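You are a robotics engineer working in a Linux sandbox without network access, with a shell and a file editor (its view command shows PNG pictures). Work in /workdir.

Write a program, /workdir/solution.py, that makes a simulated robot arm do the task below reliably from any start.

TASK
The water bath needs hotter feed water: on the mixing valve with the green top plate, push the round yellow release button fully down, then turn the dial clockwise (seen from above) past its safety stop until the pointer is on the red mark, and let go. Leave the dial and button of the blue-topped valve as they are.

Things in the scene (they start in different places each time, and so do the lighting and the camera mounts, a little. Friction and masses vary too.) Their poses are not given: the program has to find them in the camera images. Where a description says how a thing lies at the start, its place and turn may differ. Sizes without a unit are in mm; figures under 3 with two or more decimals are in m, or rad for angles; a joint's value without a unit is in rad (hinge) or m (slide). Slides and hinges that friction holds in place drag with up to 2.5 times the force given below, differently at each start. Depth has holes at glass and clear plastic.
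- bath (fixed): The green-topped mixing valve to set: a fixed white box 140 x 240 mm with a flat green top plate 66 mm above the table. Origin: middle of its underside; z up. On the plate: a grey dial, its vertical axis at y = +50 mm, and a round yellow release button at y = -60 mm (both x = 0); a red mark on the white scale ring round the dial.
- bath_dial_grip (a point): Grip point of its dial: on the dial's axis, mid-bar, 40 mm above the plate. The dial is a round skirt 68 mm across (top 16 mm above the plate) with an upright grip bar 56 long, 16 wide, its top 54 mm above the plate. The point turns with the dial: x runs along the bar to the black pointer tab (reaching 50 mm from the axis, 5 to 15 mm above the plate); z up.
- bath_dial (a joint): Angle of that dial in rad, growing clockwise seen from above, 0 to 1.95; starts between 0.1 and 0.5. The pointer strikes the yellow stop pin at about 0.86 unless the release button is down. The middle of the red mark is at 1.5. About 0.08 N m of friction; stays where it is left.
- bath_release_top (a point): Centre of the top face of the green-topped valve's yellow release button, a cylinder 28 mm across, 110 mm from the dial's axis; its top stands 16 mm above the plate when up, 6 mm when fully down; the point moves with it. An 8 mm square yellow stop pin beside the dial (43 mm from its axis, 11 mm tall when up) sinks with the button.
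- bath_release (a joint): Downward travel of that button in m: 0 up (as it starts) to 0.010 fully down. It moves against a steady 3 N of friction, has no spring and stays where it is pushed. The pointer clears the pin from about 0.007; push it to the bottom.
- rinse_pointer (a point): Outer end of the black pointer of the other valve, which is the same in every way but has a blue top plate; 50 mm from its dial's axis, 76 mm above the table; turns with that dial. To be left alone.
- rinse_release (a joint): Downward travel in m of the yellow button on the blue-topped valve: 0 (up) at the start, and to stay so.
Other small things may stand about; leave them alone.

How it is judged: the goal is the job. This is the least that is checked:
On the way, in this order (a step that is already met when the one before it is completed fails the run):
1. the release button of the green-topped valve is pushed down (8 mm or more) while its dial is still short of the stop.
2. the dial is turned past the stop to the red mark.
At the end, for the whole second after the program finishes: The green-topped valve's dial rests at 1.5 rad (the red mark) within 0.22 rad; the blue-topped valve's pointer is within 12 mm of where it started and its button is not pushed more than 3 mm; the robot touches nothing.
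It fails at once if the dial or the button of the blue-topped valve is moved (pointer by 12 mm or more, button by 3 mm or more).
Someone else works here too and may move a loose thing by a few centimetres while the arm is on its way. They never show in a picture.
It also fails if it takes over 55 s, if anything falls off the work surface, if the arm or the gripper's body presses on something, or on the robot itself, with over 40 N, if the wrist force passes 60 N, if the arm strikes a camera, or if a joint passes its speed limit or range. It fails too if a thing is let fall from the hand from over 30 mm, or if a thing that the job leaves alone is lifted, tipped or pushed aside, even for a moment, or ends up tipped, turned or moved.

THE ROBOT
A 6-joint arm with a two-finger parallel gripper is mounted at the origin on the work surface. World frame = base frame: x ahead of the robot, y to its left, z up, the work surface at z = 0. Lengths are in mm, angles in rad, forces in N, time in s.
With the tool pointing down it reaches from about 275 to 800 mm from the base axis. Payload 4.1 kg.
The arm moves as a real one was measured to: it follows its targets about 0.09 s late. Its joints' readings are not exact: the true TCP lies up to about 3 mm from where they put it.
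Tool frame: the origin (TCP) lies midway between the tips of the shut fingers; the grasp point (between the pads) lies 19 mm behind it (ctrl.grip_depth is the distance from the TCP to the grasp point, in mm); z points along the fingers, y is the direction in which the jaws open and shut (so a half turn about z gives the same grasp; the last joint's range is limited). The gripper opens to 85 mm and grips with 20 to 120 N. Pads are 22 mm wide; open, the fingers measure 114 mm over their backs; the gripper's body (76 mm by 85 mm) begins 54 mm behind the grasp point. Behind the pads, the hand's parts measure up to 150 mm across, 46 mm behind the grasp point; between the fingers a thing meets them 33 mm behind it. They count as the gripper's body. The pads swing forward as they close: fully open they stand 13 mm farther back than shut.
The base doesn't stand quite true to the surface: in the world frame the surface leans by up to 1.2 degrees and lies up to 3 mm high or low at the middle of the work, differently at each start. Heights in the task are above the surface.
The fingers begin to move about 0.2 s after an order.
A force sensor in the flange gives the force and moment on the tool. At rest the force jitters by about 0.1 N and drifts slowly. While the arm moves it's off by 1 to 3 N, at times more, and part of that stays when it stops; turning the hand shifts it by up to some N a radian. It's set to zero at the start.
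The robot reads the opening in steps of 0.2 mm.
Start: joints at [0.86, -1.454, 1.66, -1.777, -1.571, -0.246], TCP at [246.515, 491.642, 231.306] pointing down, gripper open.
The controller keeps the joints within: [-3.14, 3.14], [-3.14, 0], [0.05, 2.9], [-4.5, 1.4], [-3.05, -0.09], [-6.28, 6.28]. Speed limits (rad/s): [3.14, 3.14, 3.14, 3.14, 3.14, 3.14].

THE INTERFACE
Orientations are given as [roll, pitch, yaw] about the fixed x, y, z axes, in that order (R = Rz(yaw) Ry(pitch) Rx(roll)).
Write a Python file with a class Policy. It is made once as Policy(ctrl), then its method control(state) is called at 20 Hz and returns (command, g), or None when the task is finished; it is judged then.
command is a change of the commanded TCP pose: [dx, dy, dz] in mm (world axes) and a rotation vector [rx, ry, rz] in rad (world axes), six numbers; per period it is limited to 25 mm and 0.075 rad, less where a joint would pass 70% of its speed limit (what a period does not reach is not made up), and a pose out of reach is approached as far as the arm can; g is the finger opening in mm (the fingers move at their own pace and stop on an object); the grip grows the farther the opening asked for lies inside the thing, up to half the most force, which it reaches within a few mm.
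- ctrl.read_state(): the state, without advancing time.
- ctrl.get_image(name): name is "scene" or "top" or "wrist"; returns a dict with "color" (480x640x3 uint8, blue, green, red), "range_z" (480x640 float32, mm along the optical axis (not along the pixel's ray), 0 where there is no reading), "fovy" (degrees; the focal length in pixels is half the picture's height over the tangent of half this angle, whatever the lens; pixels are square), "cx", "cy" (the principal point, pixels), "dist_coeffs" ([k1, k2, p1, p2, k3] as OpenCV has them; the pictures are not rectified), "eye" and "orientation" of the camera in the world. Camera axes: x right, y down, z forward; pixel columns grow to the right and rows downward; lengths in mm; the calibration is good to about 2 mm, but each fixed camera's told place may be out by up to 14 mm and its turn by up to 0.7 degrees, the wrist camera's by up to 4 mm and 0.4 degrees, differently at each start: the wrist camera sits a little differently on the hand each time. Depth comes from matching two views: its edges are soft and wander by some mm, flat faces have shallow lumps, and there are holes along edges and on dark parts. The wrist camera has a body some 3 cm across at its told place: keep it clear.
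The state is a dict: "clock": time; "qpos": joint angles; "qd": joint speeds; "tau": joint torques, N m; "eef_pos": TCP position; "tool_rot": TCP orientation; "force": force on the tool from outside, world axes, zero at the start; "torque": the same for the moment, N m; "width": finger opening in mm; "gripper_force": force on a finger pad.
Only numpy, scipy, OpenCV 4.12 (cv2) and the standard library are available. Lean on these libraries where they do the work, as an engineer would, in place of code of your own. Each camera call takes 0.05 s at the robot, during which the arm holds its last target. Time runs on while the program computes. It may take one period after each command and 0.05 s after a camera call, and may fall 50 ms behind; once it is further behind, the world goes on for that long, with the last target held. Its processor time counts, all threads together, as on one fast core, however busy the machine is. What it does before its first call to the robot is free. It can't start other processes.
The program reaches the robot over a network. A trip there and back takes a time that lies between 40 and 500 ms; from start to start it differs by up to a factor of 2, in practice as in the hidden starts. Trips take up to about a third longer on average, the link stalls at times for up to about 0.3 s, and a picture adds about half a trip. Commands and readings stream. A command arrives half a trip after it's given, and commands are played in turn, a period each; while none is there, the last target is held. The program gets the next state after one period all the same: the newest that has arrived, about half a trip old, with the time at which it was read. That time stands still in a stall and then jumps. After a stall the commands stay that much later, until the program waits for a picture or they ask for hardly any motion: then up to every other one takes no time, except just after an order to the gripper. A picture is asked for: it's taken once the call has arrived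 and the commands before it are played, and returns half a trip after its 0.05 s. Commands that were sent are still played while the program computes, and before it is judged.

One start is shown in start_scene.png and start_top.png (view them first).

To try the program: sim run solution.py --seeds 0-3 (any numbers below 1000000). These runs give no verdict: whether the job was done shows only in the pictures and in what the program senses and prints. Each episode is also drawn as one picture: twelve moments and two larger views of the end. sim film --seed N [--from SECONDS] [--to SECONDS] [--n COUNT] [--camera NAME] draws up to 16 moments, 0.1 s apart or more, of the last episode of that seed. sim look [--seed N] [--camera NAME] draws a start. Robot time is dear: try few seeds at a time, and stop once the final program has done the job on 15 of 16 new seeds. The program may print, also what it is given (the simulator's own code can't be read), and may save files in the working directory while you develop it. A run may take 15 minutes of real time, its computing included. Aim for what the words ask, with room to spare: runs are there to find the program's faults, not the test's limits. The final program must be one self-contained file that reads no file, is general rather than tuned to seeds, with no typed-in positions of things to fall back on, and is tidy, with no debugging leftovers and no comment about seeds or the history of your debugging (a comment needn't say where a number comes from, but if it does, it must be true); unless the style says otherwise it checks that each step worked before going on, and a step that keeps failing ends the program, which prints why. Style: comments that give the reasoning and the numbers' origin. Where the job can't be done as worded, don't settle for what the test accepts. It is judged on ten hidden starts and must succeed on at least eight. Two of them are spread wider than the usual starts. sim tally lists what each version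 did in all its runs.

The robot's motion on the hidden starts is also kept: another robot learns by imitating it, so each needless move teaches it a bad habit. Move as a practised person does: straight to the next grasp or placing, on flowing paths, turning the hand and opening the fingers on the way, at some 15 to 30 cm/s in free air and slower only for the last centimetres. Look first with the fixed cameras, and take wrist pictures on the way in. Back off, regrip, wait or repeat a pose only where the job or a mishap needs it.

View /workdir/start_scene.png

View /workdir/start_top.png

```bash
cd /workdir; ls -la; sim --help; sim run --help; sim look --help; nproc; python3 -c "import cv2,scipy;print(cv2.__version__)"
```

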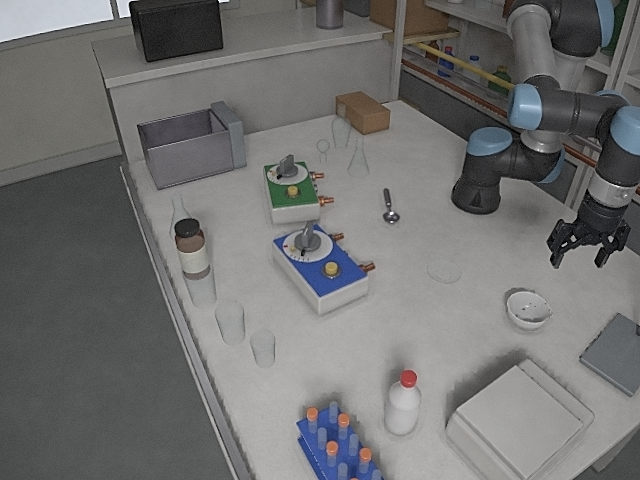

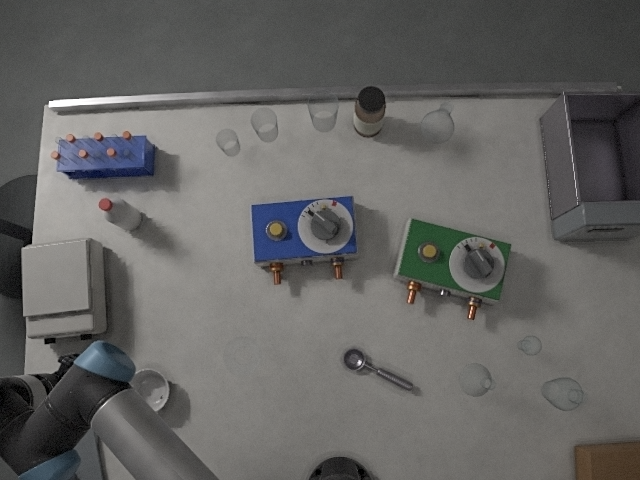

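```text
total 840
drwxr-xr-x  3 agent agent   4096 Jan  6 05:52 .
drwxr-xr-x 23 root  root    4096 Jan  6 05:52 ..
drwxr-xr-x  2 agent agent   4096 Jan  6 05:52 pics
-rw-r--r--  1 agent agent 444191 Jan  1  1970 start_scene.png
-rw-r--r--  1 agent agent 400662 Jan  1  1970 start_top.png
usage: sim [-h] {run,look,film,tally} ...

positional arguments:
  {run,look,film,tally}

options:
  -h, --help            show this help message and exit
usage: sim run [-h] [--seeds SEEDS] [--film] program

positional arguments:
  program

options:
  -h, --help     show this help message and exit
  --seeds SEEDS
  --film
usage: sim look [-h] [--seed SEED] [--camera CAMERA]

options:
  -h, --help       show this help message and exit
  --seed SEED
  --camera CAMERA
4
4.12.0
```

```bash
cd /workdir; mkdir -p data; cat > cap.py <<'E'
import pickle,time,os,numpy as np
class Policy:
    def __init__(s,ctrl):
        s.c=ctrl
    def control(s,st):
        d={n:s.c.get_image(n) for n in("top","scene","wrist")}
        d['st']=st; print(st, s.c.read_state()['clock'], s.c.grip_depth,[a for a in dir(s.c) if a[0]!='_'])
        for n in("top","scene","wrist"): print(n,{k:v for k,v in d[n].items() if k not in('color','range_z')})
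        pickle.dump(d,open('data/cap%d.pkl'%len(os.listdir('data')),'wb'))
        return None
E
sim run cap.py --seeds 0-0; ls data pics
```

```text
seed 0: ran (1.91 s)
  peaks (forces smoothed over 0.04 s; joint_speed as a share of its limit): {'wrist_N': 0.02, 'joint_speed': 0.0}
  printed:
    {'clock': 0.0, 'qpos': array([ 0.859884, -1.453512,  1.660032, -1.777296, -1.5708  , -0.246132]), 'qd': array([ 0.00071784, -0.00039082, -0.00144579, -0.00095737, -0.00135768,
           -0.0002201 ]), 'tau': array([-8.52191452e-02, -2.82332349e+01, -2.26161651e+01, -2.50446576e+00,
           -1.66089023e-02,  2.04921054e-03]), 'eef_pos': array([246.51458868, 491.62775623, 231.29665076]), 'tool_rot': array([-3.14159126e+00,  2.06091810e-05,  1.10601600e+00]), 'force': array([0., 0., 0.]), 'torque': array([-7.81701398e-05, -1.09987884e-03,  6.65328149e-04]), 'gripper_force': 0.0, 'width': 85.34} 0.5583 18.700000000000003 ['MotionError', 'get_image', 'grip_depth', 'read_state']
    top {'fovy': 48.26297079041812, 'cx': 319.32314621107446, 'cy': 240.3496962138594, 'dist_coeffs': array([-0.10371458,  0.        ,  0.        ,  0.        ,  0.        ]), 'eye': array([ 357.08930349,   -6.37032717, 1218.99384866]), 'orientation': array([-2.97090855,  0.00993086, -1.58379059])}
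    scene {'fovy': 53.72362682576924, 'cx': 320.22744628568074, 'cy': 231.91878925287497, 'dist_coeffs': array([-0.12993808,  0.        ,  0.        ,  0.        ,  0.        ]), 'eye': array([958.31557111, 825.9296136 , 864.38493558]), 'orientation': array([-2.27725745, -0.01917039,  2.66558352])}
    wrist {'fovy': 58.207832121962674, 'cx': 326.8108464219721, 'cy': 245.56103857609196, 'dist_coeffs': array([-0.01841422,  0.        ,  0.        ,  0.        ,  0.        ]), 'eye': array([297.1275164 , 543.76809067, 374.00822741]), 'orientation': array([ 2.86282327e+00, -3.16547446e-04, -4.62812248e-01])}
1 run
data:
cap0.pkl

pics:
```

```bash
cd /workdir; sim run cap.py --seeds 1-11 | grep -E "^seed|top \{" | cut -c1-100; ls data pics; cat > v.py <<'E'
import pickle,cv2,numpy as np
D=[pickle.load(open(f'data/cap{i}.pkl','rb')) for i in range(12)]
for n in('top','scene','wrist'):
    cv2.imwrite(f'm_{n}.png',np.vstack([np.hstack([D[r*3+c][n]['color'] for c in range(3)]) for r in range(4)]))
E
python3 v.py
```

View /workdir/m_top.png

View /workdir/m_scene.png

```text
seed 1: ran (2.07 s)
    top {'fovy': 48.26297079041812, 'cx': 319.32314621107446, 'cy': 240.3496962138594, 'dist_coeffs'
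seed 2: ran (2.04 s)
    top {'fovy': 48.26297079041812, 'cx': 319.32314621107446, 'cy': 240.3496962138594, 'dist_coeffs'
seed 3: ran (2.14 s)
    top {'fovy': 48.26297079041812, 'cx': 319.32314621107446, 'cy': 240.3496962138594, 'dist_coeffs'
seed 4: ran (2.02 s)
    top {'fovy': 48.26297079041812, 'cx': 319.32314621107446, 'cy': 240.3496962138594, 'dist_coeffs'
seed 5: ran (2.33 s)
    top {'fovy': 48.26297079041812, 'cx': 319.32314621107446, 'cy': 240.3496962138594, 'dist_coeffs'
seed 6: ran (1.96 s)
    top {'fovy': 48.26297079041812, 'cx': 319.32314621107446, 'cy': 240.3496962138594, 'dist_coeffs'
seed 7: ran (2.11 s)
    top {'fovy': 48.26297079041812, 'cx': 319.32314621107446, 'cy': 240.3496962138594, 'dist_coeffs'
seed 8: ran (2.1 s)
    top {'fovy': 48.26297079041812, 'cx': 319.32314621107446, 'cy': 240.3496962138594, 'dist_coeffs'
seed 9: ran (2.02 s)
    top {'fovy': 48.26297079041812, 'cx': 319.32314621107446, 'cy': 240.3496962138594, 'dist_coeffs'
seed 10: ran (2.03 s)
    top {'fovy': 48.26297079041812, 'cx': 319.32314621107446, 'cy': 240.3496962138594, 'dist_coeffs'
seed 11: ran (2.03 s)
    top {'fovy': 48.26297079041812, 'cx': 319.32314621107446, 'cy': 240.3496962138594, 'dist_coeffs'
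data:
cap0.pkl
cap1.pkl
cap10.pkl
cap11.pkl
cap2.pkl
cap3.pkl
cap4.pkl
cap5.pkl
cap6.pkl
cap7.pkl
cap8.pkl
cap9.pkl

pics:
```

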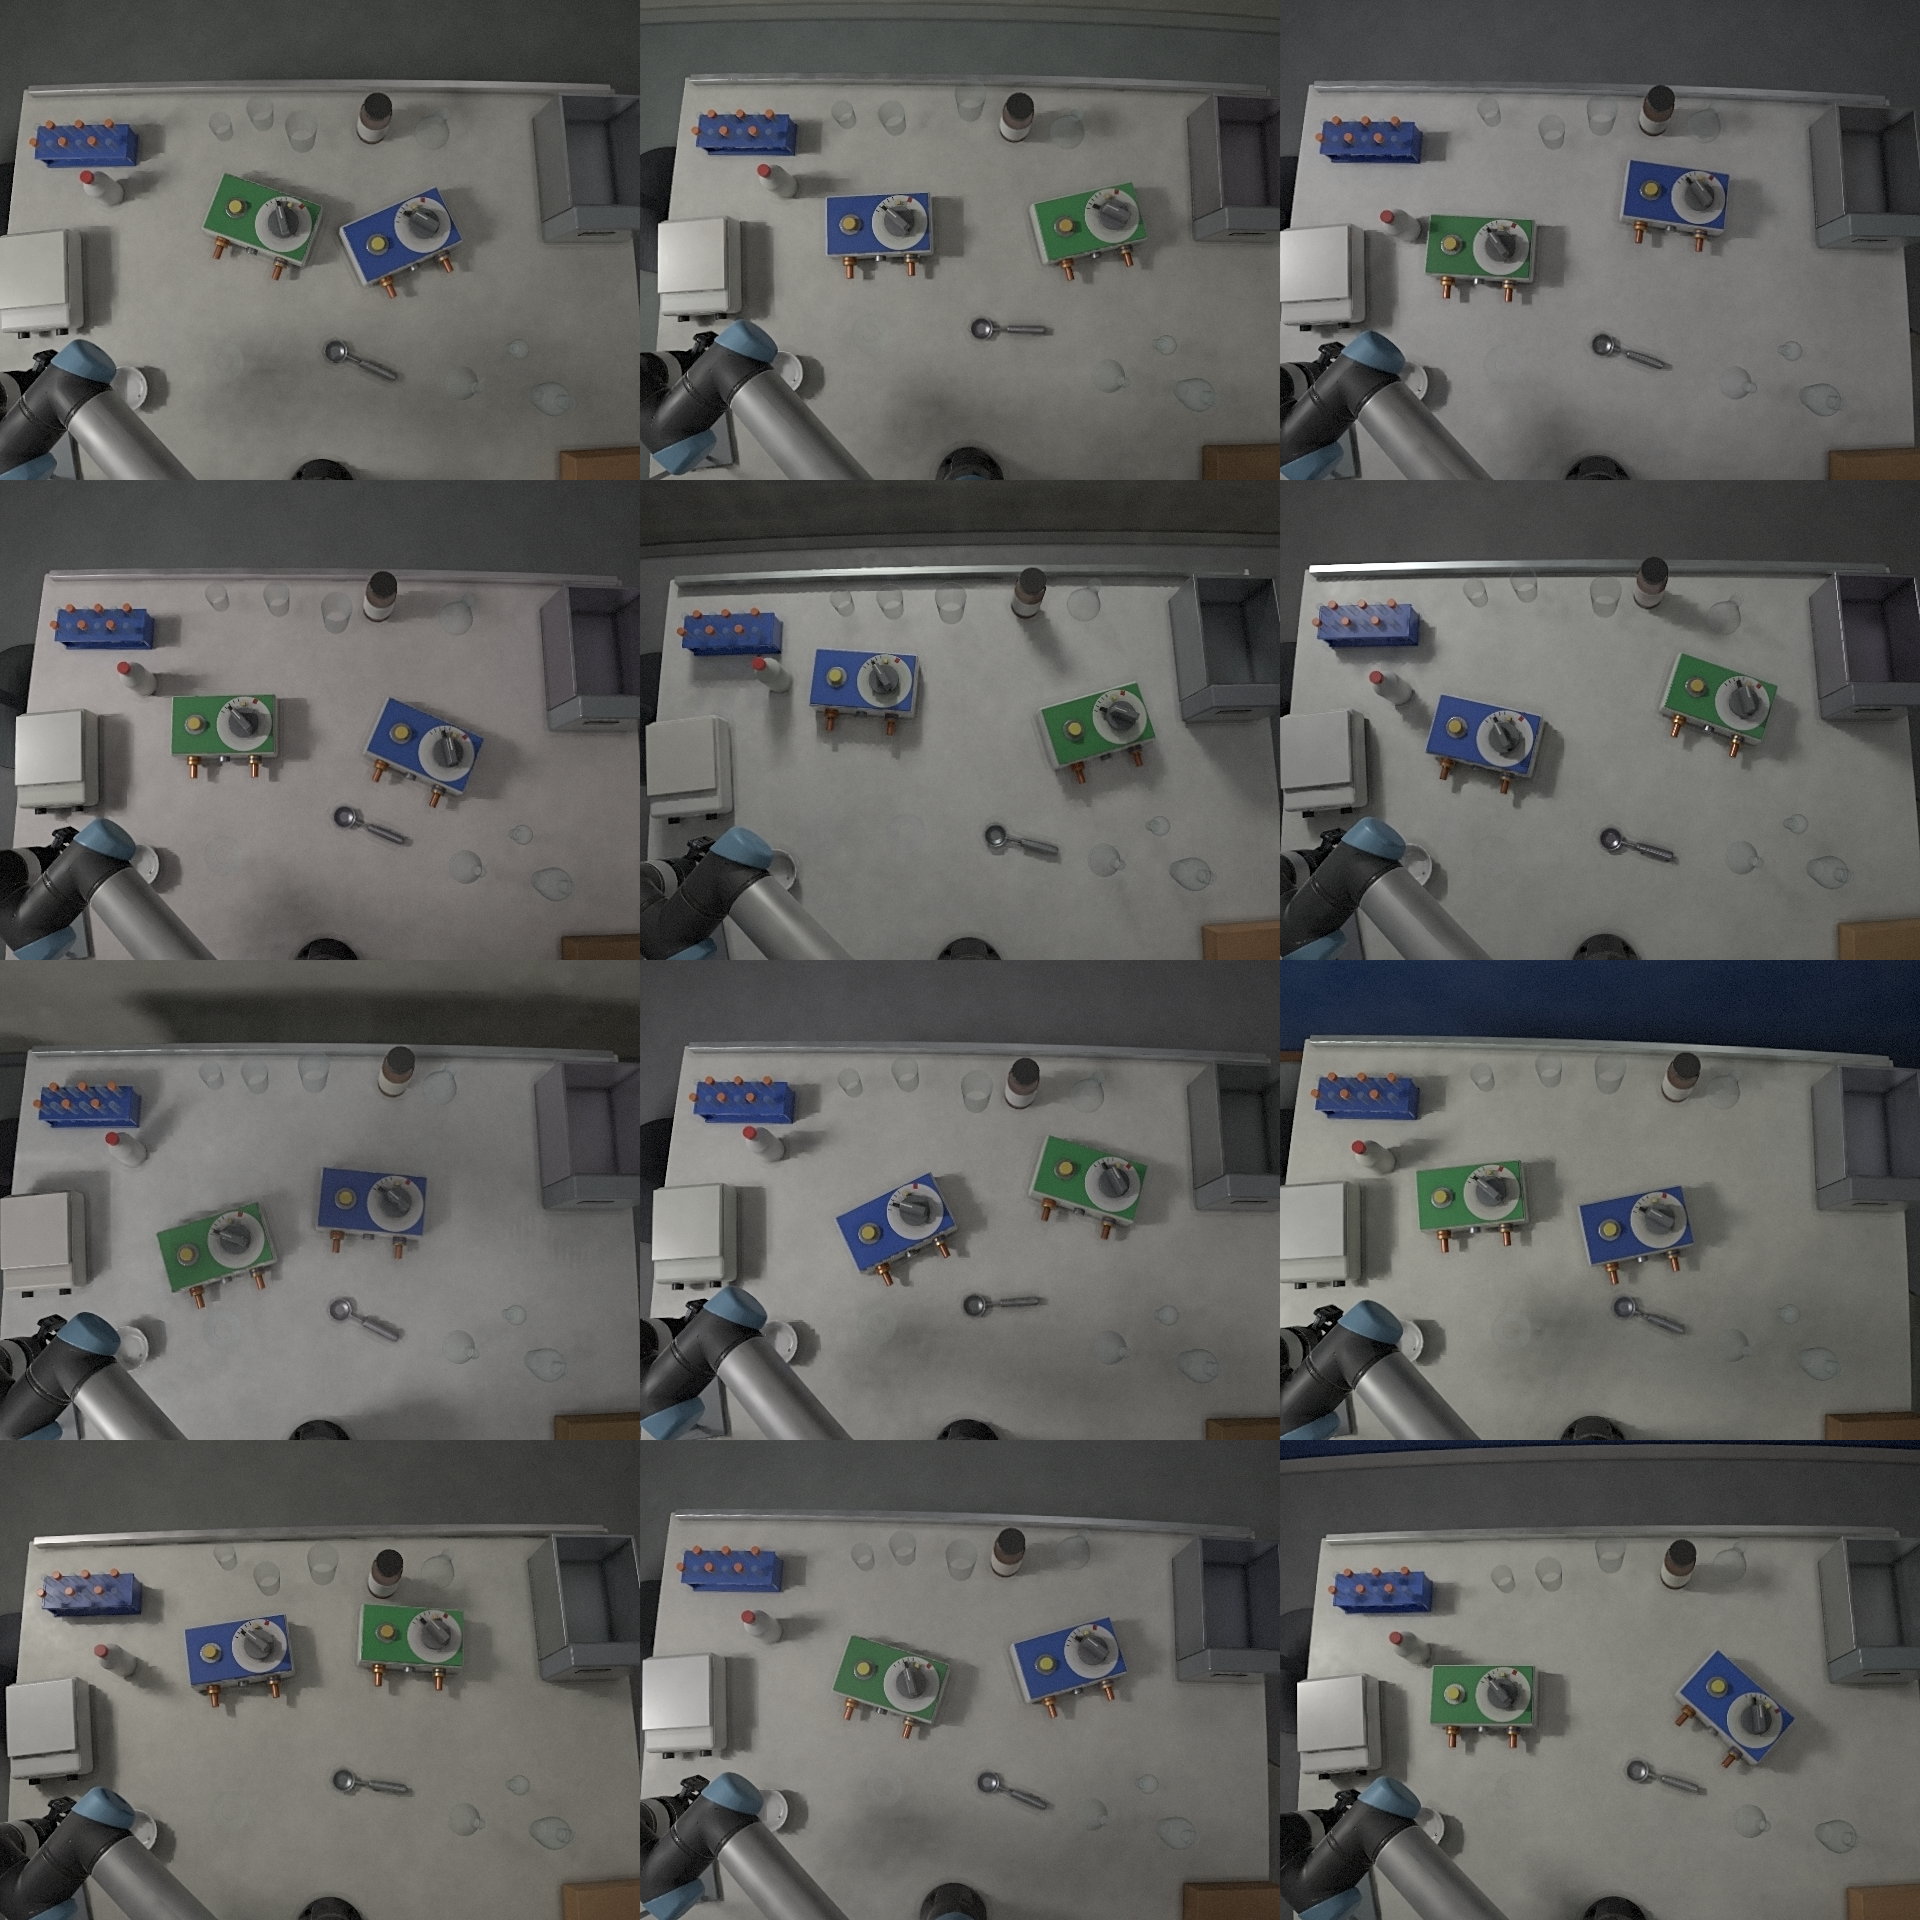

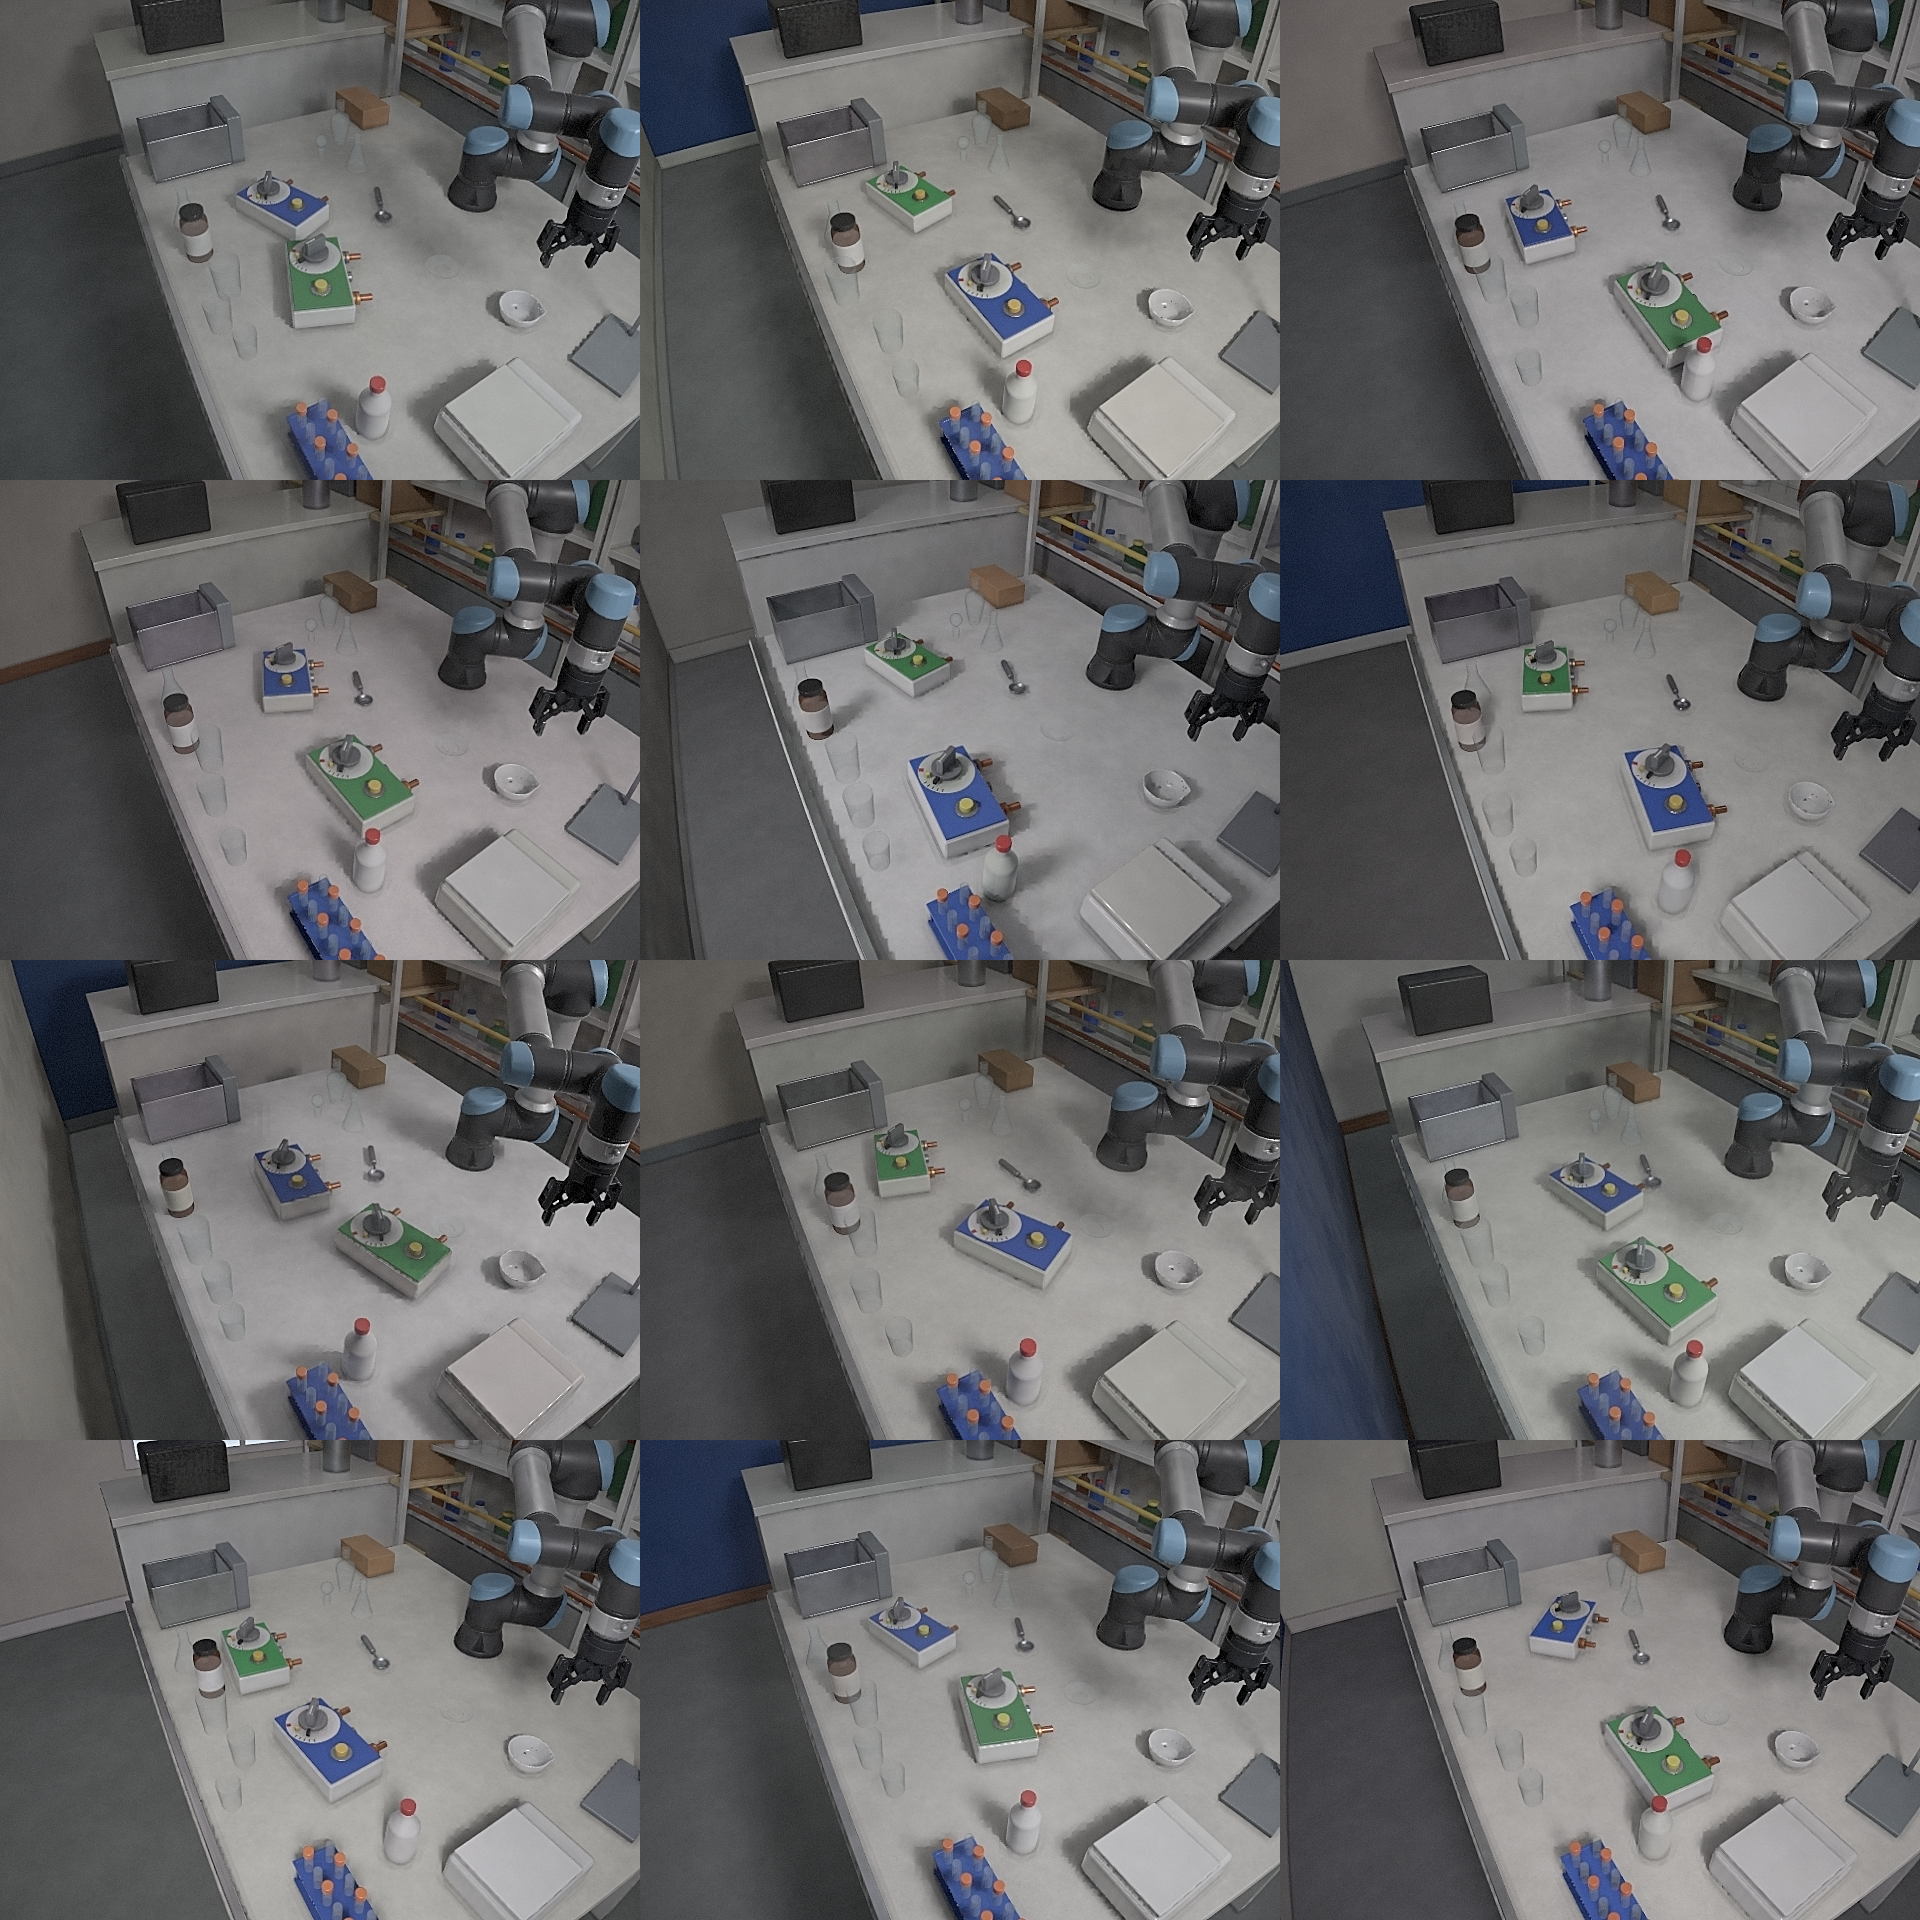

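```bash
cd /workdir; cat > v2.py <<'E'
import pickle,cv2,numpy as np
from scipy.spatial.transform import Rotation as Ro
D=[pickle.load(open(f'data/cap{i}.pkl','rb')) for i in range(12)]
for d in D[:4]:
    R=Ro.from_euler('xyz',d['st']['tool_rot']).as_matrix();w=d['wrist']
    print(R.T@(w['eye']-d['st']['eef_pos']),(R.T@Ro.from_euler('xyz',w['orientation']).as_matrix()).round(3).tolist())
def cloud(im):
    f=240/np.tan(np.radians(im['fovy'])/2);K=np.array([[f,0,im['cx']],[0,f,im['cy']],[0,0,1]])
    u,v=np.meshgrid(np.arange(640.),np.arange(480.))
    n=cv2.undistortPoints(np.stack([u,v],-1).reshape(-1,1,2),K,im['dist_coeffs']).reshape(480,640,2)
    r=np.dstack([n,np.ones((480,640))])@Ro.from_euler('xyz',im['orientation']).as_matrix().T
    return im['eye']+r*im['range_z'][...,None]
o=[]
for i in(2,9):
  row=[]
  for n in('top','scene'):
    P=cloud(D[i][n]);z=P[...,2].copy();z[D[i][n]['range_z']==0]=-50
    row.append(cv2.applyColorMap(np.clip((z+50)/300*255,0,255).astype('u1'),cv2.COLORMAP_TURBO))
  row.append(D[i]['wrist']['color']);o.append(np.hstack(row))
cv2.imwrite('t.png',np.vstack(o))
P=cloud(D[2]['top'])
for nm,(u,v) in dict(wb=(106,216),bb=(380,97),btn=(170,243),plate=(160,265),bar=(220,242),bath=(590,230),tab=(300,300),stand=(70,440)).items(): print(nm,P[v,u].round())
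P=cloud(D[9]['top']);print(P[123,388],P[192,386],P[192,435])
E
python3 v2.py
```

View /workdir/t.png

```text
[  69.29240172   21.87303592 -142.71303515] [[0.002, -0.961, -0.275], [1.0, 0.002, 0.001], [-0.0, -0.275, 0.961]]
[  69.28027658   21.88593634 -142.70638273] [[0.002, -0.961, -0.275], [1.0, 0.002, 0.001], [-0.0, -0.275, 0.961]]
[  69.28770795   21.89714271 -142.71755731] [[0.002, -0.961, -0.275], [1.0, 0.002, 0.001], [-0.0, -0.275, 0.961]]
[  69.28310716   21.88478316 -142.71435403] [[0.002, -0.961, -0.275], [1.0, 0.002, 0.001], [-0.0, -0.275, 0.961]]
wb [586. 451. 170.]
bb [ 862. -121.  165.]
btn [544. 332.  96.]
plate [497. 356.  81.]
bar [546. 220. 110.]
bath [ 572. -565.  172.]
tab [431.  48.   8.]
stand [106. 556.  27.]
[ 805.89225917 -140.40076999  150.81684818] [ 668.5818327  -136.83833012   86.97183304] [ 660.26142581 -241.88629502  108.65267255]
```

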